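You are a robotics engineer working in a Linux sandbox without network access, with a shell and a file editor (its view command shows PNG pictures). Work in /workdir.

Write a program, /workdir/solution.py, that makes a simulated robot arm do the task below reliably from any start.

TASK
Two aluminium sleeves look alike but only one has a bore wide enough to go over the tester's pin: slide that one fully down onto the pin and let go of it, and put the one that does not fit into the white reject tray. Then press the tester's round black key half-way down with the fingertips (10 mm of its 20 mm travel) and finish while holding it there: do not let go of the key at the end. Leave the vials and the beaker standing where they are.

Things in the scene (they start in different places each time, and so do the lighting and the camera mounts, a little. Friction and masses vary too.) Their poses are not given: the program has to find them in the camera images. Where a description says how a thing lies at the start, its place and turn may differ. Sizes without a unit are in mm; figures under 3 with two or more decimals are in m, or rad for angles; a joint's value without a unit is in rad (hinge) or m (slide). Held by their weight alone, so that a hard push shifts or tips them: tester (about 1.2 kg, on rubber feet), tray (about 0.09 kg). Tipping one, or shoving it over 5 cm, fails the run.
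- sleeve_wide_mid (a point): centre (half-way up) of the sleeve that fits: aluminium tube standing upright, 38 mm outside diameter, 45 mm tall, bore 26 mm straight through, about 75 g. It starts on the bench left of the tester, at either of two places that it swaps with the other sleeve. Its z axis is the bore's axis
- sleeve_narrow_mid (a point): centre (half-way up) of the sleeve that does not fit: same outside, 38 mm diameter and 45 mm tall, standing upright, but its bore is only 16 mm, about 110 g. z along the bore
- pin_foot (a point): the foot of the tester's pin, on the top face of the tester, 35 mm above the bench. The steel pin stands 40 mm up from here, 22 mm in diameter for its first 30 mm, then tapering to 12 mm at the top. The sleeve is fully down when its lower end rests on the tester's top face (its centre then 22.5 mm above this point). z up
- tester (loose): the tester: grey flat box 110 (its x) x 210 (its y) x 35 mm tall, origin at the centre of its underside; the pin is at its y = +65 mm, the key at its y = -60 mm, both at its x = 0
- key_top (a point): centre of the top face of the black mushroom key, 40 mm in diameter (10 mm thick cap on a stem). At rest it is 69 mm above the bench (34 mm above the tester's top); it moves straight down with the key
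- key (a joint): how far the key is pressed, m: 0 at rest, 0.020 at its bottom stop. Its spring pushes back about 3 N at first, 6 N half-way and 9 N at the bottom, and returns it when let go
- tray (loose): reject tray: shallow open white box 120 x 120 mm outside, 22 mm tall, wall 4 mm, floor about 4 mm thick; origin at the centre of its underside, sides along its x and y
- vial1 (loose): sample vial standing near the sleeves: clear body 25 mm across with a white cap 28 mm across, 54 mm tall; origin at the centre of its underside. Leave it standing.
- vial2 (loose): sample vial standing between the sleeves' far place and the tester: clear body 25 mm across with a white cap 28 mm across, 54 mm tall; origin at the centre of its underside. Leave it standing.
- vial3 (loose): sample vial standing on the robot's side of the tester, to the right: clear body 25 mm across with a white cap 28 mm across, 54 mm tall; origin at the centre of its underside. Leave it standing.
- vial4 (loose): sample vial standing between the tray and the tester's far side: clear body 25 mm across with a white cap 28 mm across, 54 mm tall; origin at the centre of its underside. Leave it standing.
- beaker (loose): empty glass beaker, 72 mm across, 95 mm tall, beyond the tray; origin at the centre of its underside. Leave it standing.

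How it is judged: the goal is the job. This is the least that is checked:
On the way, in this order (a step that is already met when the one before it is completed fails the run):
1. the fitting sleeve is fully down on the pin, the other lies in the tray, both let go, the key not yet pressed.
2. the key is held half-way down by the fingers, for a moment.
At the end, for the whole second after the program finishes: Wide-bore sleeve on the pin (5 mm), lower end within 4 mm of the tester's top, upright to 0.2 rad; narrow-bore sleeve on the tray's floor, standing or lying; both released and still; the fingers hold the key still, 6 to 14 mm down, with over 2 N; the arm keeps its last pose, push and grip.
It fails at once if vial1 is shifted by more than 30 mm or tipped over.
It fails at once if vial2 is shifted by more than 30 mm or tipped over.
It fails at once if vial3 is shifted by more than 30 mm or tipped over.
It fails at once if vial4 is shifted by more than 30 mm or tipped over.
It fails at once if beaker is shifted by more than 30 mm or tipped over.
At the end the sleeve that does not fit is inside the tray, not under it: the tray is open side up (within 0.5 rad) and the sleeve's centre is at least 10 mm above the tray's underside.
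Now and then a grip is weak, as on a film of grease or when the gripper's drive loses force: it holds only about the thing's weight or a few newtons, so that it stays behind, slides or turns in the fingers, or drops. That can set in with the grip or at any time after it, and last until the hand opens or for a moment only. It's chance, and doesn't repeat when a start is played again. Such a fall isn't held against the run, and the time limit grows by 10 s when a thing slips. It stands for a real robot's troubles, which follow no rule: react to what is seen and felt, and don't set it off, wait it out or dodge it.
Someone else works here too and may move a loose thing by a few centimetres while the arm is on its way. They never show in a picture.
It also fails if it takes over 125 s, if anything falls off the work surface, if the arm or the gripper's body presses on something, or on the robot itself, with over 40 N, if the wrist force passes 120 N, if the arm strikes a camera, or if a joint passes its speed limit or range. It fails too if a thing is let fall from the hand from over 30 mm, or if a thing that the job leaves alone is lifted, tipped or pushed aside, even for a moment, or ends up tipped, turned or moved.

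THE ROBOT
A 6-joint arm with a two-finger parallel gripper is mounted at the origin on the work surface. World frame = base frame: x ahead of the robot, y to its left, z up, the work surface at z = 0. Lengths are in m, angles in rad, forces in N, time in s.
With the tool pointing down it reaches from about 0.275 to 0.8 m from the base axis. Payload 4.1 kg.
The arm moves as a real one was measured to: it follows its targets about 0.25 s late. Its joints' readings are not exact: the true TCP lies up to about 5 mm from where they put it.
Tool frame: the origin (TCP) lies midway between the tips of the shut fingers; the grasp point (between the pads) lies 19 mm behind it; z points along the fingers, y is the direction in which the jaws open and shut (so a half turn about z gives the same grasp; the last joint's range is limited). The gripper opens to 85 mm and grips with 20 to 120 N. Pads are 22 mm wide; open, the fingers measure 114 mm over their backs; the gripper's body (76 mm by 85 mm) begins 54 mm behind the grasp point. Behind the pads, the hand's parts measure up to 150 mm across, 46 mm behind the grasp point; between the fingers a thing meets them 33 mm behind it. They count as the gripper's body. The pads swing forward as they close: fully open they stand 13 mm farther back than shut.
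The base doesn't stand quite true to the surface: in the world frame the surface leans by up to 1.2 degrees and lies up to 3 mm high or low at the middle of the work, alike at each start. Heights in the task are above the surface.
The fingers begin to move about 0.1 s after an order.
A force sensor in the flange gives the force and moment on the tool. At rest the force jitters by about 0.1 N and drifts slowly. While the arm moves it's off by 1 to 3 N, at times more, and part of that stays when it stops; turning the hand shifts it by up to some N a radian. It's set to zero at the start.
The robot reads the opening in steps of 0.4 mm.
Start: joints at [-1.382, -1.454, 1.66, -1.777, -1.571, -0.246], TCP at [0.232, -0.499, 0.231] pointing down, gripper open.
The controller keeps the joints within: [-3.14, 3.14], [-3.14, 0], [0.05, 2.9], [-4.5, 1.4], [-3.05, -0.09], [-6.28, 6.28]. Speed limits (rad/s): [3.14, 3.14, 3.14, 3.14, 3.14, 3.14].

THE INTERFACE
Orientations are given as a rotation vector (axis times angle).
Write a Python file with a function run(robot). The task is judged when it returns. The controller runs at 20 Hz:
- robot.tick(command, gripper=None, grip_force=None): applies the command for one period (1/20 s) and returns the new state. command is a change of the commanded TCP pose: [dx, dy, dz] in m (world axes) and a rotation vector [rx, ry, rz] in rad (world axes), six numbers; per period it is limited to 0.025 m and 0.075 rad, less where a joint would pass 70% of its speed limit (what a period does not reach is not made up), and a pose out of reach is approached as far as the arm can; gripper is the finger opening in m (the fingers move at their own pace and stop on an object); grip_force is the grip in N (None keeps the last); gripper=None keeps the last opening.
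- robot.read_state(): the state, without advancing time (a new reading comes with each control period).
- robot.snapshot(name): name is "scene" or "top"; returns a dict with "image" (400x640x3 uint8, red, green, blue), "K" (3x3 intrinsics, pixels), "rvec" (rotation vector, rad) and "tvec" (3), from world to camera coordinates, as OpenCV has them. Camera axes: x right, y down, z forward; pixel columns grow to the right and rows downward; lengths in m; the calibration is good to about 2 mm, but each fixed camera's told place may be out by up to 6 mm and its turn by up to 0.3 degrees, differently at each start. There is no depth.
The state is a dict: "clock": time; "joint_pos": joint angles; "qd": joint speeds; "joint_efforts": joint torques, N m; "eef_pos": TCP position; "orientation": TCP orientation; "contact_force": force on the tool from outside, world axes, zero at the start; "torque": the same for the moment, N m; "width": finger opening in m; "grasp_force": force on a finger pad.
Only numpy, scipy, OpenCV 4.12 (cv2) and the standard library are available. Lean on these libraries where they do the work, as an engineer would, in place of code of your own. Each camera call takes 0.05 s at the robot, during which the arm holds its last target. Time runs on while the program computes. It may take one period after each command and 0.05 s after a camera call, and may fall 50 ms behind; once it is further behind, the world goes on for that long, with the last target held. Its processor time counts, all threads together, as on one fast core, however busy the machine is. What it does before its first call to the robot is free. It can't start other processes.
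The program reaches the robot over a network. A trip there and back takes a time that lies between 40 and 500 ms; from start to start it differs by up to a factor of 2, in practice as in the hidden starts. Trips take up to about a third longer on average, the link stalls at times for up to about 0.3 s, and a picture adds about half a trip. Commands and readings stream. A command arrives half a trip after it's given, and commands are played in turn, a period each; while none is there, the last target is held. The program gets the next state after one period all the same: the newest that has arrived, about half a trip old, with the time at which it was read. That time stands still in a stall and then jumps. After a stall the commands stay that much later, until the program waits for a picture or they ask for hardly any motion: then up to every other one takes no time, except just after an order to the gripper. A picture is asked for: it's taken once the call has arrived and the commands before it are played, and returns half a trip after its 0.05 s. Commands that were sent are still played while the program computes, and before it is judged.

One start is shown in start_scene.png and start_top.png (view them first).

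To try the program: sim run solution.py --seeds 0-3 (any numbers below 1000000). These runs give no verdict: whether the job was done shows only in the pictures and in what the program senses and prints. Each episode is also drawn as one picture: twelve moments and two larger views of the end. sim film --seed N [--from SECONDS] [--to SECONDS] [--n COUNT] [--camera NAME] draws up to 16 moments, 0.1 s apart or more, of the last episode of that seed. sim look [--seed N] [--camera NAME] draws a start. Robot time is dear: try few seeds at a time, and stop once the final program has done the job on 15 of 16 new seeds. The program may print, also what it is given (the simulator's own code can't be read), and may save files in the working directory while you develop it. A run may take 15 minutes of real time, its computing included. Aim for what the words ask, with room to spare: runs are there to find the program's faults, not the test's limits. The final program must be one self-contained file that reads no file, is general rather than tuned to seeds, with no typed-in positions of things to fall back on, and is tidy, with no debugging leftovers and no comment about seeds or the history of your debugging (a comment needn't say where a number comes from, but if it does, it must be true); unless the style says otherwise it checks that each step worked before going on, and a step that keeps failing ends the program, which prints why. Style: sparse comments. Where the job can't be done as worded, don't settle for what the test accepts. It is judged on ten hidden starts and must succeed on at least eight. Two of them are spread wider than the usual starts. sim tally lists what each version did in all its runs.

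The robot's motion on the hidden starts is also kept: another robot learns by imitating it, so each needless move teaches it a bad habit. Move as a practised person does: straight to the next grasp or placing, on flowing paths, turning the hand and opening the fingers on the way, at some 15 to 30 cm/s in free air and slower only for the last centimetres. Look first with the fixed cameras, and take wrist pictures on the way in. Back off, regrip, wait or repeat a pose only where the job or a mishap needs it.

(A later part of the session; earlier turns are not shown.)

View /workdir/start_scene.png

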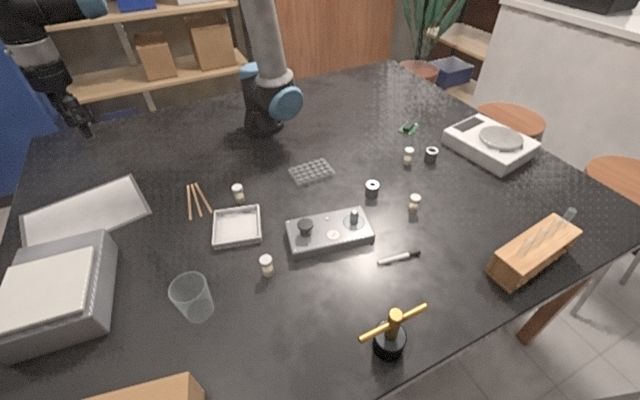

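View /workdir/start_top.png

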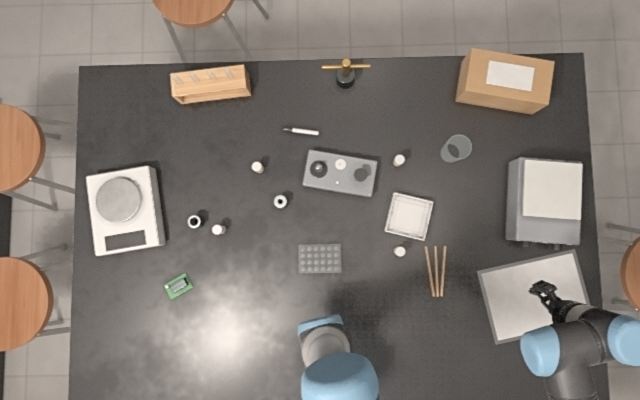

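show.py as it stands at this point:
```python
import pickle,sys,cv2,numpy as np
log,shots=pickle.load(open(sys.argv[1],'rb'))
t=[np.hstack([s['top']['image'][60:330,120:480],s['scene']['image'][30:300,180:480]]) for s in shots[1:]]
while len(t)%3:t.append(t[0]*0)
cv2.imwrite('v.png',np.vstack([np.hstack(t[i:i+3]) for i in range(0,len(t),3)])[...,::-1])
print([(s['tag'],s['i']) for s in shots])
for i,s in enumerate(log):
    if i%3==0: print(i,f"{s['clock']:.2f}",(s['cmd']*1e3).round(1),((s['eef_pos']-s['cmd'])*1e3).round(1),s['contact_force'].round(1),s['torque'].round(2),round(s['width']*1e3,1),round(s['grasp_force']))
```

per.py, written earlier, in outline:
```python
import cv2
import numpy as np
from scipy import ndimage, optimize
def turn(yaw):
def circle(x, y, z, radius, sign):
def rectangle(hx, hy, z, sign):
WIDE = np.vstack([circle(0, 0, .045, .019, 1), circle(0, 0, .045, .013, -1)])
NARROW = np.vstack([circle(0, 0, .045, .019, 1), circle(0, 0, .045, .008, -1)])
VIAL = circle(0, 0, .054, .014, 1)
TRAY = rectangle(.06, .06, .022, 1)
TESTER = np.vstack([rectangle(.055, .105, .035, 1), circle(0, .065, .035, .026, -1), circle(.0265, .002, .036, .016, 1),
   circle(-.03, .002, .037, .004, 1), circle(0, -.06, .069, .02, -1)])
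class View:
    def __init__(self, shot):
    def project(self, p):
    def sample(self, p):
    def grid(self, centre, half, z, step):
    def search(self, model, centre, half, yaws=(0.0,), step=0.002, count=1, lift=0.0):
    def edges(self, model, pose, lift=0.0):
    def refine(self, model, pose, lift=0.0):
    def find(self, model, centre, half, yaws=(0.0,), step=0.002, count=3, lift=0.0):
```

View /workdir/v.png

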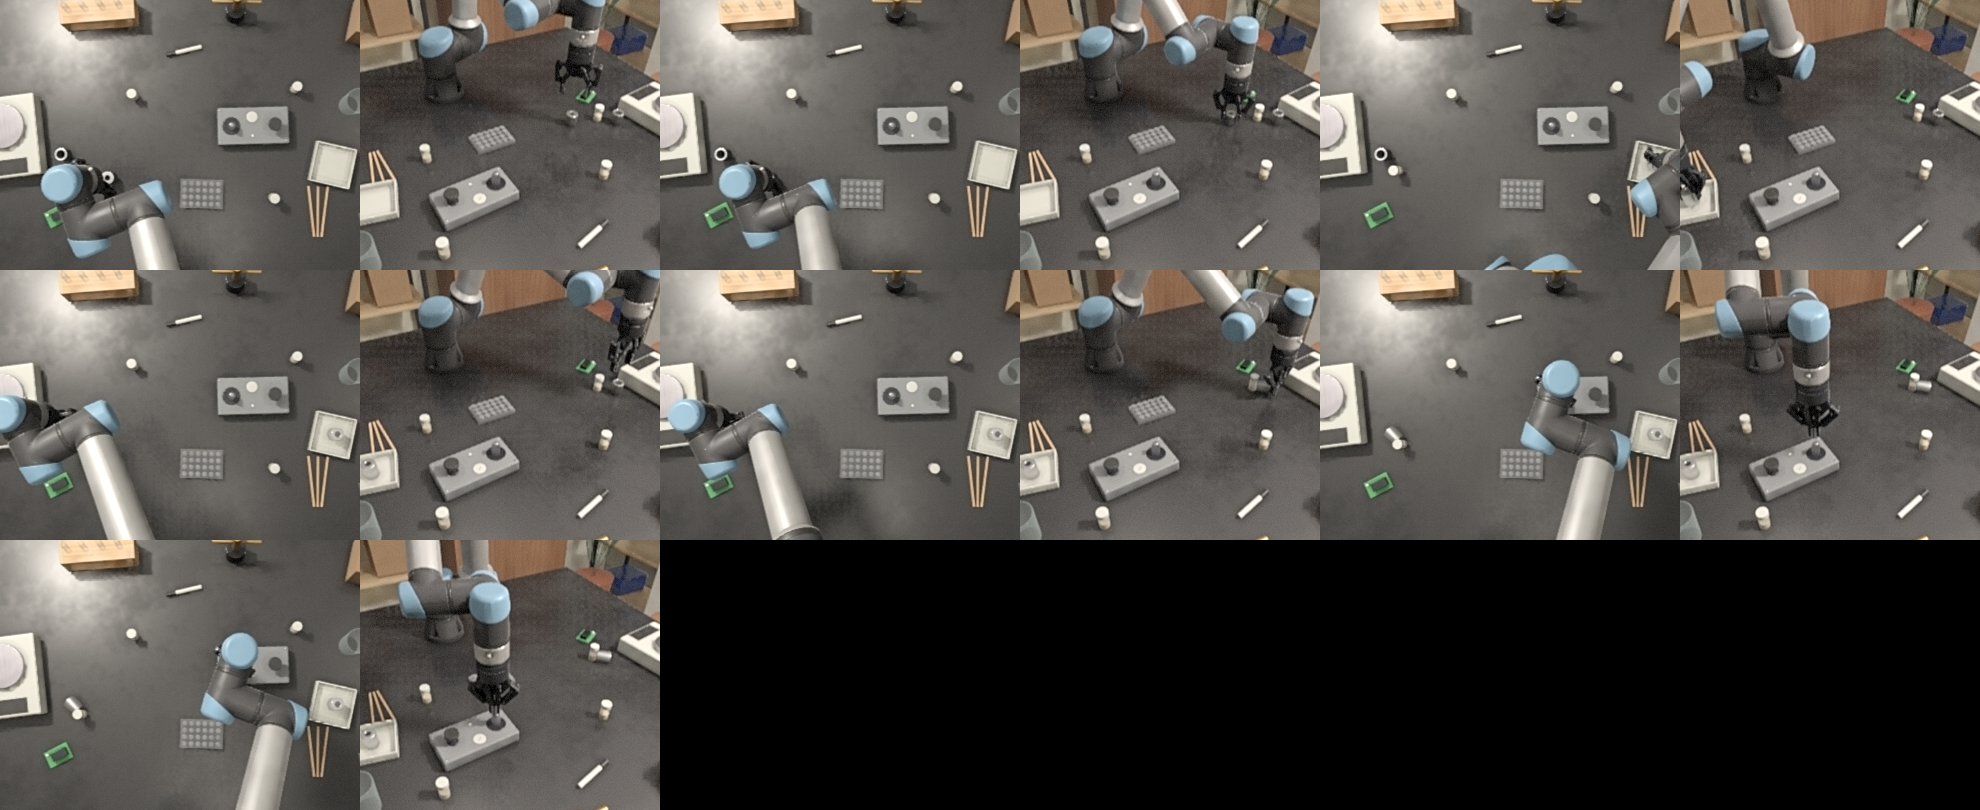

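```bash
cd /workdir; python3 show.py e/001.pkl | awk 'NR==1 || ($1>=148 && $1<=215) || ($1>=470 && $1<=540) || $1>=600'; python3 - <<'E'
import pickle,cv2,numpy as np
from per import *
rows=[]
for f in ('e/000.pkl','e/001.pkl'):
    log,shots=pickle.load(open(f,'rb')); t=[]
    for s in shots[1:]:
        v=View(s['scene']); u=v.project(s['s']['eef_pos']-[0,0,.01])
        t.append(cv2.resize(cv2.getRectSubPix(v.rgb,(54,90),tuple(u)),None,fx=5,fy=5,interpolation=cv2.INTER_CUBIC))
    rows.append(np.hstack(t))
cv2.imwrite('v.png',np.vstack(rows)[...,::-1])
E
```

View /workdir/v.png

```text
[('start', 0), ('hover', 118), ('grip', 174), ('tray', 294), ('hover', 478), ('grip', 534), ('pin', 618), ('down', 675)]
150 10.21 [410.8 357.1  15. ] [0.1 0.  7.2] [-1.5  1.5 -0.1] [-0.02 -0.03  0.02] 65.9 0
153 10.34 [410.8 357.1  15. ] [-0.  -0.   2.7] [-1.3  1.8  0.3] [-0.01 -0.02  0.01] 65.9 0
156 10.51 [410.8 357.1  15. ] [-0.  -0.   0.7] [-1.2  1.7  0.1] [-0.01 -0.02 -0.  ] 65.9 0
159 10.66 [410.8 357.1  15. ] [-0.  -0.   0.2] [-0.9  2.  -0.2] [ 0.01 -0.03  0.  ] 62.5 0
162 10.80 [410.8 357.1  15. ] [-0.   0.   0.1] [-1.1  1.8  0.5] [ 0.   -0.04  0.01] 41.7 0
165 10.96 [410.8 357.1  15. ] [0.2 0.1 0.3] [-1.3  1.3  3.8] [-0.05  0.03 -0.01] 36.8 40
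168 11.11 [410.8 357.1  15. ] [0.1 0.  0.2] [-1.2  1.6  1.1] [-0.04 -0.13  0.  ] 36.4 9
171 11.25 [410.8 357.1  15. ] [ 0.1 -0.   0.1] [-1.1  1.8  0.3] [-0.05 -0.13  0.01] 36.4 5
174 12.68 [410.8 357.1  15.7] [ 0.1  0.  -0.7] [-1.2  1.5  0.8] [-0.05 -0.13  0.  ] 36.4 5
177 12.85 [410.8 357.1  25.4] [  0.1   0.  -10.3] [-1.1  1.4  0.9] [-0.05 -0.12  0.02] 36.4 5
180 12.98 [410.8 357.1  43.2] [  0.1  -0.  -28.1] [-1.   1.3  0.3] [-0.05 -0.13  0.01] 36.4 5
183 13.15 [410.8 357.1  65. ] [  0.   -0.  -49.9] [-0.8  1.5 -0.2] [-0.04 -0.08  0.  ] 36.4 5
186 13.30 [410.8 357.1  86.8] [ -0.1  -0.1 -69.2] [-1.5  2.3 -0.5] [-0.04 -0.08  0.01] 36.4 5
189 13.44 [410.8 357.1 104.6] [ -0.1  -0.  -79.2] [-1.3  2.1 -1.4] [-0.02 -0.03  0.01] 36.4 4
192 13.57 [410.8 357.1 114.3] [  0.    0.  -77.8] [-1.8  2.4 -1.5] [0.02 0.02 0.  ] 36.4 5
195 13.73 [410.9 355.6 115. ] [  0.2   1.6 -58.1] [-1.3  1.6 -0.7] [-0.01 -0.02  0.  ] 20.5 0
198 13.90 [411.2 347.9 115. ] [ -0.    9.4 -35.5] [-0.7  2.2  0.7] [-0.   -0.01  0.01] 0.0 0
201 14.04 [411.9 334.4 115. ] [ -0.7  22.9 -18.6] [-1.4  2.1  0.1] [-0.01 -0.01  0.01] 0.0 0
204 14.19 [412.8 315.6 115. ] [-1.7 41.5 -6.9] [-1.5  1.8  0.9] [ 0.   -0.03  0.01] 0.0 0
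207 14.33 [413.9 292.3 115. ] [-2.9 63.3 -2.4] [-0.9  3.1 -0.2] [ 0.03 -0.01  0.01] 0.0 0
210 14.49 [415.2 264.9 115. ] [-4.  84.2 -0.7] [-0.6  2.1  0.1] [ 0.03 -0.02  0.01] 0.0 0
213 14.64 [416.7 234.3 115. ] [ -4.9 103.4  -0.2] [-1.6  3.5  0.6] [ 0.03 -0.01  0.02] 0.0 0
471 28.85 [528.3 364.3 110. ] [ -4.7 -30.7   0.7] [0.4 1.  0.5] [ 0.02 -0.02 -0.01] 65.9 0
474 28.99 [528.3 364.3 110. ] [ -2.6 -17.1   0.4] [0.9 0.8 1.1] [ 0.04 -0.02 -0.  ] 65.9 0
477 29.14 [528.3 364.3 110. ] [-1.1 -7.2  0.2] [0.1 0.  0.3] [ 0.04 -0.01  0.  ] 65.9 0
480 30.53 [528.3 364.3 105.6] [-0.  -0.   4.4] [-0.4  0.3 -0. ] [ 0.   -0.02 -0.02] 65.9 0
483 30.69 [528.3 364.3  94. ] [-0. -0. 16.] [-0.4 -0.   0.1] [-0.   -0.02 -0.01] 65.9 0
486 30.84 [528.3 364.3  77.7] [-0.  -0.  32.3] [-0.1  0.3  0.1] [ 0.   -0.01  0.  ] 65.9 0
489 30.97 [528.3 364.3  59.4] [ 0.   0.  50.2] [-0.6 -0.4  0.6] [ 0.   -0.01 -0.  ] 65.9 0
492 31.15 [528.3 364.3  41.5] [ 0.1  0.  63. ] [0.3 0.6 0.3] [ 0.01 -0.   -0.  ] 65.9 0
495 31.29 [528.3 364.3  26.5] [ 0.1  0.1 68.6] [ 0.2 -0.3  0.7] [-0.   -0.01 -0.  ] 65.9 0
498 31.44 [528.3 364.3  17. ] [ 0.2  0.1 63.7] [ 1.8 -0.3  0.5] [ 0.   -0.   -0.01] 65.9 0
501 31.59 [528.3 364.3  15. ] [ 0.2  0.1 48.7] [ 0.3 -0.7 -0.6] [-0.01 -0.01 -0.01] 65.9 0
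504 31.74 [528.3 364.3  15. ] [ 0.2  0.1 31.5] [ 1.3 -0.4  0.3] [-0.   -0.01 -0.01] 65.9 0
507 31.90 [528.3 364.3  15. ] [ 0.1  0.  16.2] [-0.1  0.5  0.1] [ 0.   -0.01 -0.  ] 65.9 0
510 32.04 [528.3 364.3  15. ] [0.  0.  6.8] [-0.2  0.6  0.2] [ 0.   -0.   -0.01] 65.9 0
513 32.20 [528.3 364.3  15. ] [-0.  -0.   2.1] [-0.1  0.9 -0.1] [-0.   -0.   -0.01] 65.9 0
516 32.34 [528.3 364.3  15. ] [-0.  -0.   0.7] [0.6 0.5 0.4] [-0.   -0.01  0.01] 65.9 0
519 32.48 [528.3 364.3  15. ] [-0.  -0.   0.2] [-0.1  0.6  0.3] [ 0.01 -0.02 -0.01] 63.7 0
522 32.64 [528.3 364.3  15. ] [-0.  -0.   0.1] [-0.3  0.6  0. ] [-0.01 -0.01 -0.01] 39.0 0
525 32.79 [528.3 364.3  15. ] [0.2 0.1 0.3] [-0.2  0.4  3.3] [-0.09  0.02 -0.01] 33.7 36
528 32.94 [528.3 364.3  15. ] [0.2 0.  0.3] [-0.2 -0.1  3.4] [-0.1   0.03 -0.02] 33.7 36
531 33.09 [528.3 364.3  15. ] [0.2 0.  0.3] [-0.2  0.3  3.6] [-0.11  0.04 -0.01] 33.7 36
534 34.47 [528.3 364.3  15.7] [ 0.2  0.  -0.4] [-0.1  0.3  3.6] [-0.1   0.03 -0.02] 33.7 36
537 34.65 [528.3 364.3  25.4] [  0.2   0.  -10.1] [-0.2  0.1  3.3] [-0.1   0.04 -0.02] 33.7 36
540 34.82 [528.3 364.3  43.2] [  0.2   0.1 -27.9] [-0.3  0.   3.4] [-0.1   0.03 -0.02] 33.7 36
600 37.82 [654.8  24.8 105.4] [-14.6  40.8   9.6] [ 1.3  0.2 -1.1] [-0.03 -0.02 -0.01] 33.7 36
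603 37.96 [654.8  24.8 102. ] [-8.  22.4 12.9] [0.3 0.4 1.4] [-0.11 -0.03 -0.01] 33.7 36
606 38.12 [654.8  24.8 102. ] [-4.5 12.2 12.9] [ 0.4  0.9 -2. ] [ 0.   -0.01 -0.  ] 33.7 36
609 38.26 [654.8  24.8 102. ] [-2.2  6.  12.9] [-0.3 -0.3 -0.5] [-0.03 -0.01 -0.01] 33.7 36
612 38.41 [654.8  24.8 102. ] [-0.7  2.  11.6] [-0.3  0.1 -0.5] [-0.02 -0.01 -0.01] 33.7 36
615 38.57 [654.8  24.8 102. ] [-0.3  0.6  6.1] [ 0.3  0.6 -1.1] [-0. -0. -0.] 33.7 36
618 39.97 [654.8  24.8 101.6] [-0.1  0.   0.3] [-0.2  0.6 -0.9] [ 0.01  0.   -0.01] 33.7 36
621 40.12 [654.8  24.8 100.4] [-0.1  0.   1.5] [ 0.1  0.8 -0.8] [ 0.    0.   -0.01] 33.7 36
624 40.28 [654.8  24.8  99.2] [-0.1  0.   2.7] [ 0.3  0.7 -1. ] [-0.01  0.   -0.  ] 33.7 36
627 40.38 [654.8  24.8  98. ] [-0.1  0.   3.9] [ 0.1  0.8 -0.7] [-0.01  0.   -0.  ] 33.7 36
630 40.56 [654.8  24.8  96.8] [-0.  -0.   4.7] [-0.1  0.4 -0.8] [ 0.01  0.   -0.  ] 33.7 36
633 40.73 [654.8  24.8  95.6] [-0.1 -0.   4.9] [-0.3  0.7 -0.9] [-0.   -0.   -0.01] 33.7 36
636 40.88 [654.8  24.8  94.4] [-0.1  0.   5. ] [ 0.1  0.7 -0.7] [ 0.01 -0.   -0.01] 33.7 36
639 41.03 [654.8  24.8  93.1] [-0.1  0.   5. ] [-0.1  0.4 -0.8] [ 0.01  0.   -0.01] 33.7 36
642 41.17 [654.8  24.8  91.9] [-0.1  0.   5.1] [-0.4  0.4 -0.7] [ 0.  0. -0.] 33.7 36
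645 41.32 [654.8  24.8  90.7] [-0.1  0.   5.2] [ 0.   0.6 -0.6] [-0.01  0.   -0.  ] 33.7 36
648 41.48 [654.8  24.8  89.5] [-0.1  0.   5.1] [ 0.1  0.9 -1.1] [ 0.01  0.   -0.01] 33.7 36
651 41.63 [654.8  24.8  88.3] [-0.1 -0.   5.1] [ 0.5  0.1 -1.2] [-0.   -0.   -0.01] 33.7 36
654 41.77 [654.8  24.8  87.1] [ 0.1 -0.1  5.5] [-1.3  0.2  5.6] [-0.15  0.3   0.01] 33.7 37
657 41.92 [654.8  24.8  87.1] [ 0.5 -0.2  5. ] [-3.  -0.1 13.6] [-0.3   0.84 -0.01] 33.7 37
660 42.08 [654.8  24.8  87.1] [ 0.8 -0.3  4.6] [-4.4 -0.7 22. ] [-0.4   1.31 -0.02] 33.7 38
663 42.23 [654.8  24.8  87.1] [ 1.1 -0.4  4.1] [-4.  -0.5 27.5] [-0.28  1.22 -0.02] 33.7 38
666 42.37 [654.8  24.8  87.1] [ 1.6 -0.3  3.7] [-1.  -0.6 27.7] [-0.13  0.39 -0.01] 33.4 34
669 42.52 [654.8  24.8  87.1] [ 1.7 -0.4  3.3] [-1.7 -0.9 28.2] [-0.48  0.61 -0.  ] 33.0 34
672 42.68 [654.8  24.8  87.1] [ 1.6 -0.5  3.1] [-0.8 -1.1 28.7] [-0.5   0.45  0.  ] 33.0 34
```

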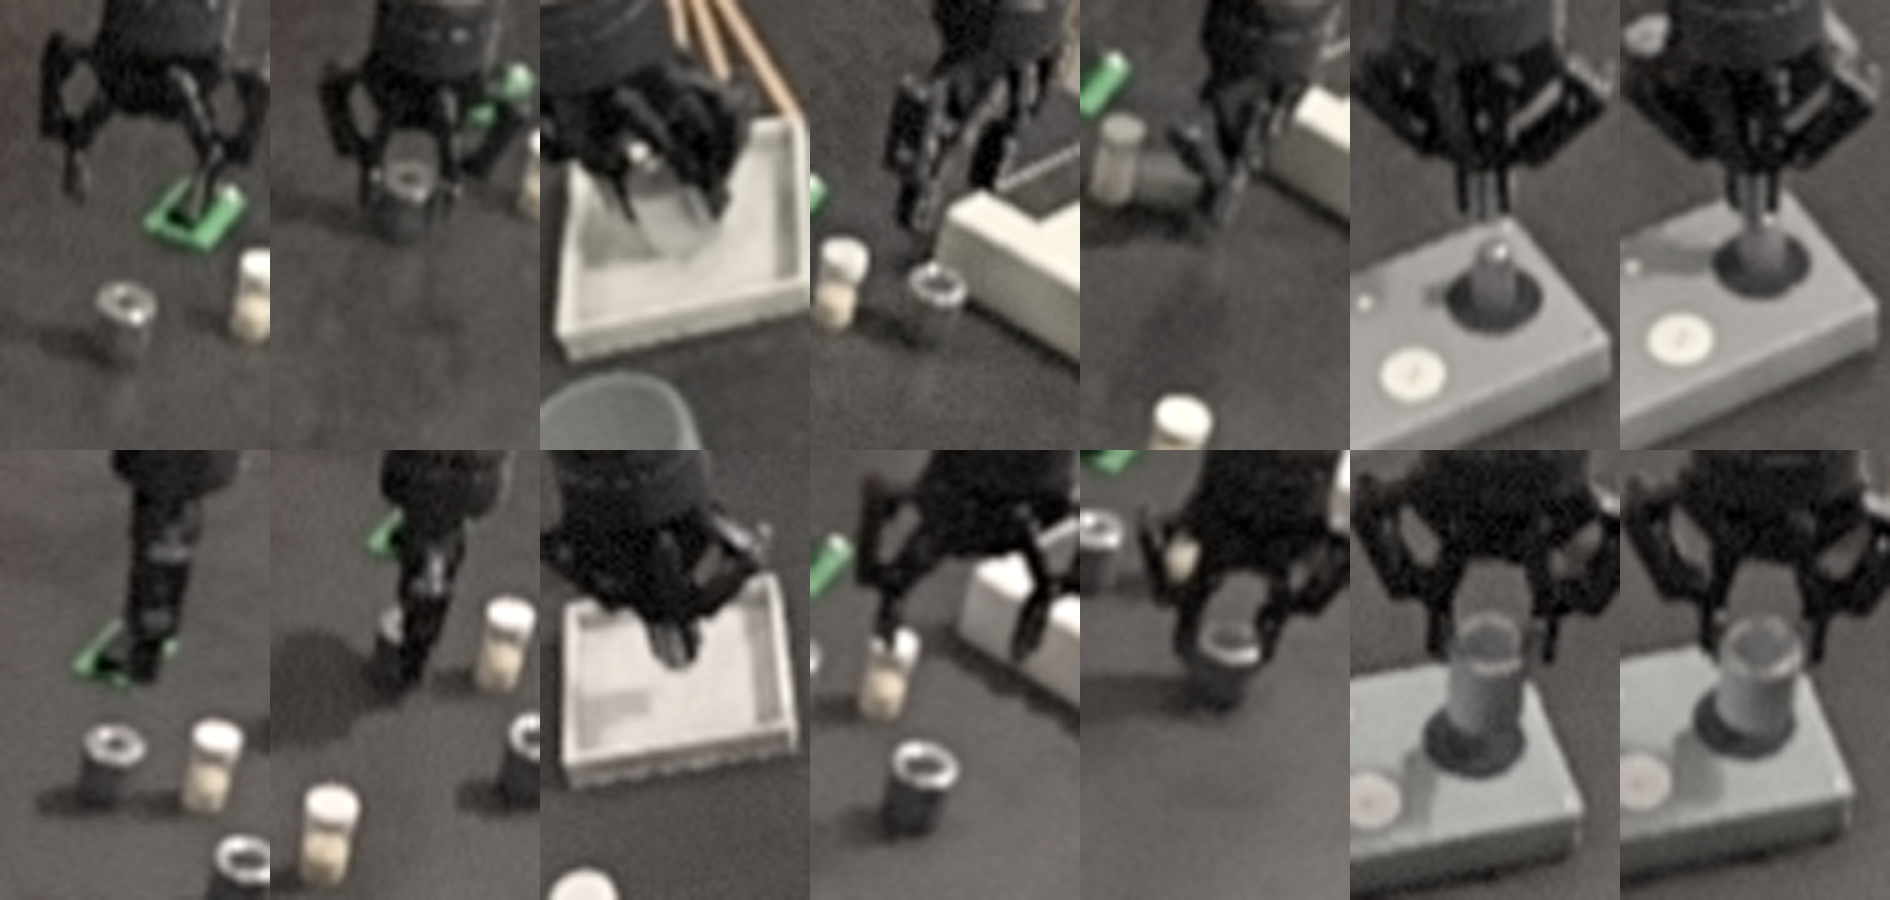

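```bash
cd /workdir; python3 - <<'E'
import pickle,cv2,numpy as np
from per import *
rows=[]
log,shots=pickle.load(open('e/001.pkl','rb'))
for n in ('top','scene'):
  t=[];b=[]
  for s in shots[:7]:
    v=View(s[n]); u=v.project(s['s']['eef_pos']+[0,0,.33])
    im=cv2.resize(cv2.getRectSubPix(v.rgb,(90,90),tuple(u)),None,fx=3,fy=3,interpolation=cv2.INTER_CUBIC)
    t.append(im); f=im.astype(float); b.append(np.repeat(np.clip((f[...,2]-f[...,0])/(f.sum(2)/3+20)*300+60,0,255)[...,None],3,2).astype(np.uint8))
  rows+=[np.hstack(t),np.hstack(b)]
cv2.imwrite('v.png',np.vstack(rows)[...,::-1])
E
```

View /workdir/v.png

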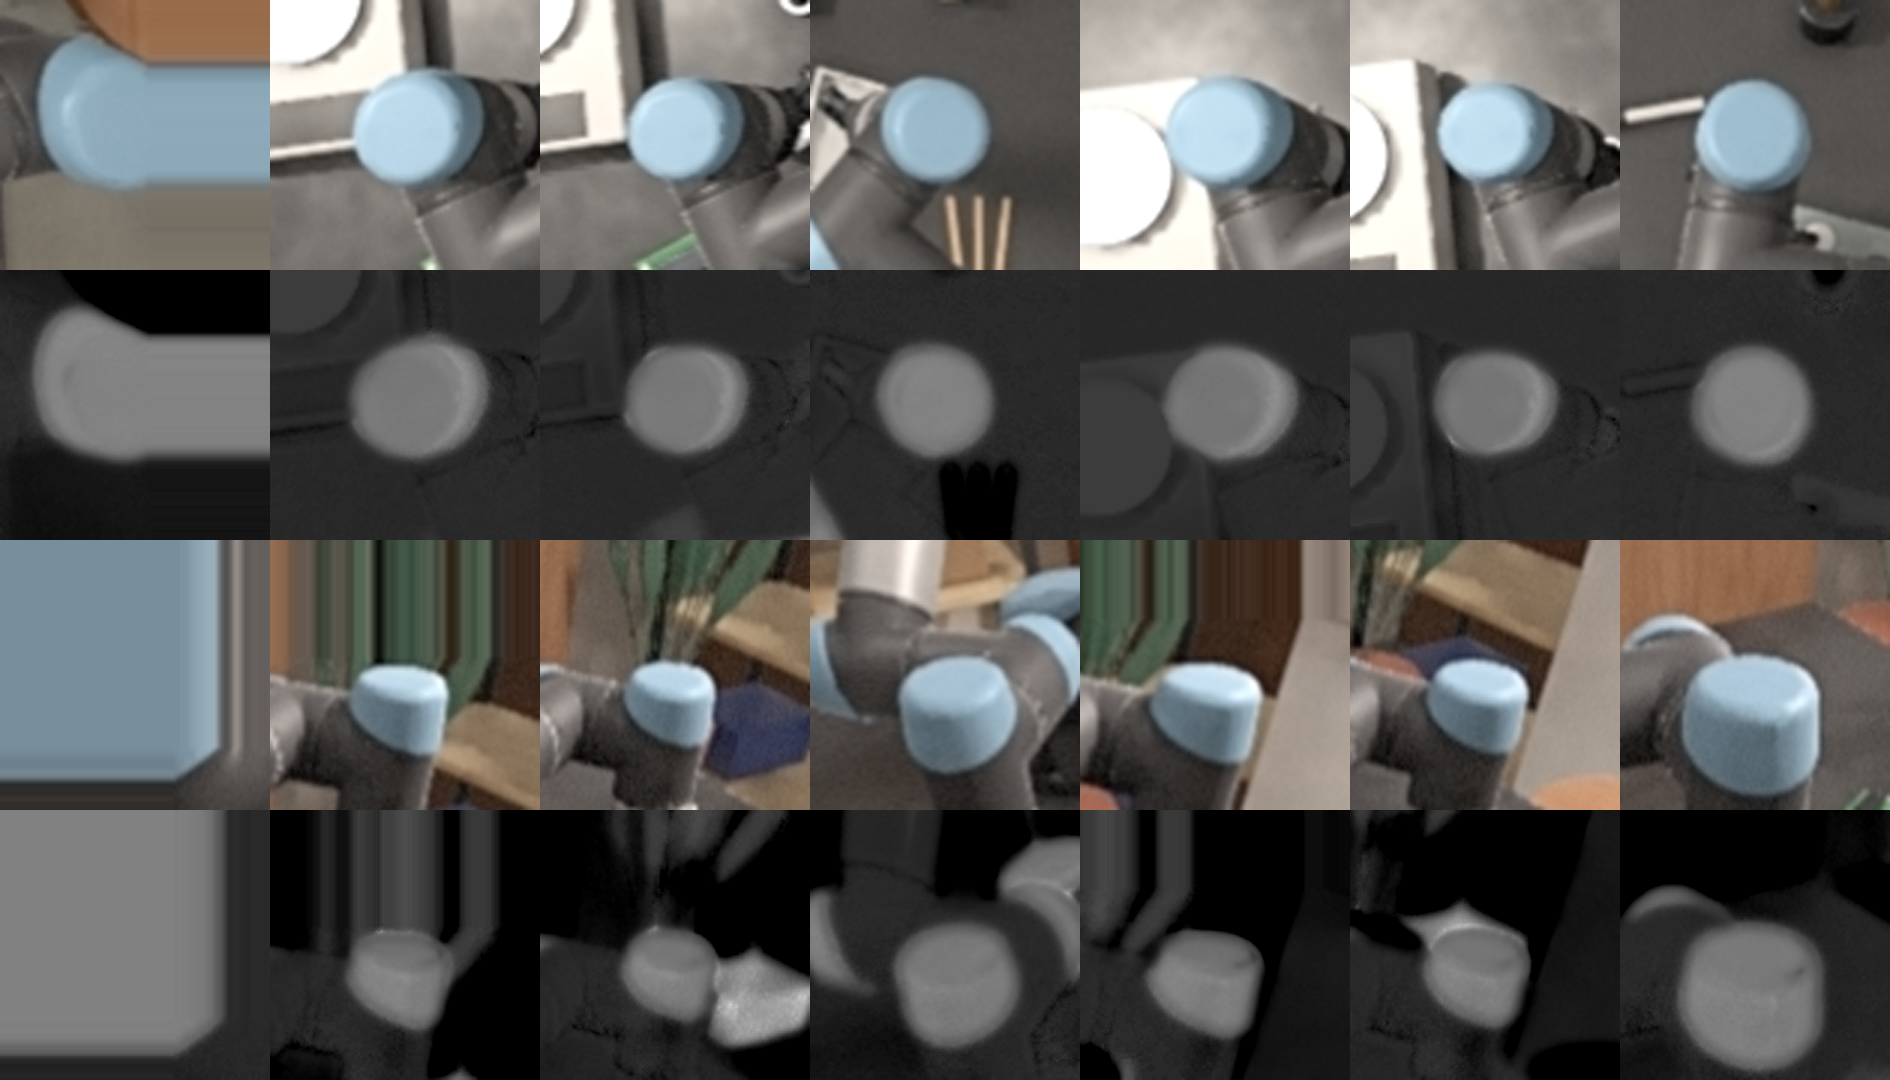

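```bash
cd /workdir; cat > capfit.py <<'E'
import pickle,cv2,numpy as np,glob
from per import *
from scipy.spatial import ConvexHull
def blob(v,u):
    p=cv2.getRectSubPix(v.rgb,(81,81),tuple(u),patchType=cv2.CV_32F)
    b=cv2.resize(p[...,2]-p[...,0],None,fx=4,fy=4,interpolation=cv2.INTER_CUBIC)
    bg=np.median(b); th=(np.median(b[140:184,140:184])+bg)/2
    lab=ndimage.label(b>th)[0]; m=(lab==lab[162,162]).astype(np.uint8)
    c=max(cv2.findContours(m,0,1)[0],key=len)[:,0]
    return (c-161.5)/4+u
def model(x,s):
    a=np.linspace(0,2*np.pi,48,endpoint=False); c=np.c_[np.cos(a),np.sin(a)]
    h,R1,R2,R3,d1,d2,d3,ox=x[:8]
    P=np.vstack([np.c_[c*R1+[ox,0],h+0*a],np.c_[c*R2+[ox,0],h-d1+0*a],np.c_[c*R3,h-d2-d3*c[:,0]]])
    return P@turn(s['joint_pos'][0]).T+s['eef_pos']
D=[]
for k,f in enumerate(sorted(glob.glob('e/*.pkl'))):
    log,shots=pickle.load(open(f,'rb'))
    for s in shots[1:]:
        for j,n in enumerate(('top','scene')):
            v=View(s[n]); u=v.project(s['s']['eef_pos']+[0,0,.33])
            if u[1]<30: continue
            c=blob(v,u); 
            if cv2.contourArea(np.float32(c))<.96*cv2.contourArea(cv2.convexHull(np.float32(c))): continue
            D.append((k*2+j,v,s['s'],c[::6],s['tag']))
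K=max(d[0] for d in D)+1
def res(x,det=False):
    r=[]
    for k,v,s,c,tag in D:
        uv=v.project(model(x,s)+x[8+3*k:11+3*k]); e=ConvexHull(uv).equations
        r.append((c@e[:,:2].T+e[:,2]).max(1))
        if det:print(k,tag,r[-1].std().round(2),r[-1].mean().round(2))
    return np.r_[np.concatenate(r),x[8:]/.002]
x=optimize.least_squares(res,np.r_[.345,.028,.036,.039,.006,.035,.015,0,np.zeros(3*K)],x_scale=.001,loss='soft_l1',f_scale=.5).x
print((x[:8]*1e3).round(1),(x[8:].reshape(-1,3)*1e3).round(1));res(x,True)
E
python3 capfit.py
```

```text
[321.   35.1 -21.3  38.2  46.4  28.9  17.   -1.3] [[ 0.7 -1.7  0.3]
 [-5.9  3.8 -0.6]
 [ 4.9  1.8  1.3]
 [-7.   4.7 -0.7]]
0 hover 0.35 -0.12
0 grip 0.36 -0.07
1 grip 0.72 0.06
0 tray 0.32 0.11
0 hover 0.43 -0.65
0 grip 0.42 -0.44
1 grip 1.15 0.78
0 pin 0.43 0.14
1 pin 0.7 0.28
0 down 0.72 0.17
1 down 0.68 0.04
2 hover 0.41 -0.14
2 grip 0.49 -0.04
2 tray 0.2 0.2
3 tray 0.44 0.02
2 hover 0.47 -0.36
2 grip 0.41 0.0
2 pin 0.45 0.08
3 pin 0.55 0.16
2 down 0.44 0.06
3 down 0.57 -0.03
```

```bash
cd /workdir; sed -i 's/np.r_\[.345,.028,.036,.039,.006,.035,.015,0,/np.r_[.326,.028,.036,.039,.006,.035,.015,0,/' capfit.py; cat >> capfit.py <<'E'
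t=[]
for k,v,s,c,tag in D[:21]:
    u=c.mean(0); im=cv2.resize(cv2.getRectSubPix(v.rgb,(67,67),tuple(u)),None,fx=4,fy=4,interpolation=cv2.INTER_CUBIC)
    uv=(v.project(model(x,s)+x[8+3*k:11+3*k])-u)*4+133.5
    cv2.polylines(im,[cv2.convexHull(np.int32(uv.round()))],True,(255,0,0))
    for p in ((c-u)*4+133.5).round().astype(int): im[p[1],p[0]]=0,255,0
    t.append(im)
cv2.imwrite('v.png',np.vstack([np.hstack(t[i:i+7]) for i in (0,7,14)])[...,::-1])
E
python3 capfit.py | head -5
```

View /workdir/v.png

```text
[325.1  31.2  36.5  38.   10.4  34.1  14.3  -1.3] [[ 0.6 -1.6  2.1]
 [-7.7  4.4 -3.4]
 [ 4.9  1.9  3.1]
 [-6.7  4.5 -2. ]]
0 hover 0.27 -0.07
```

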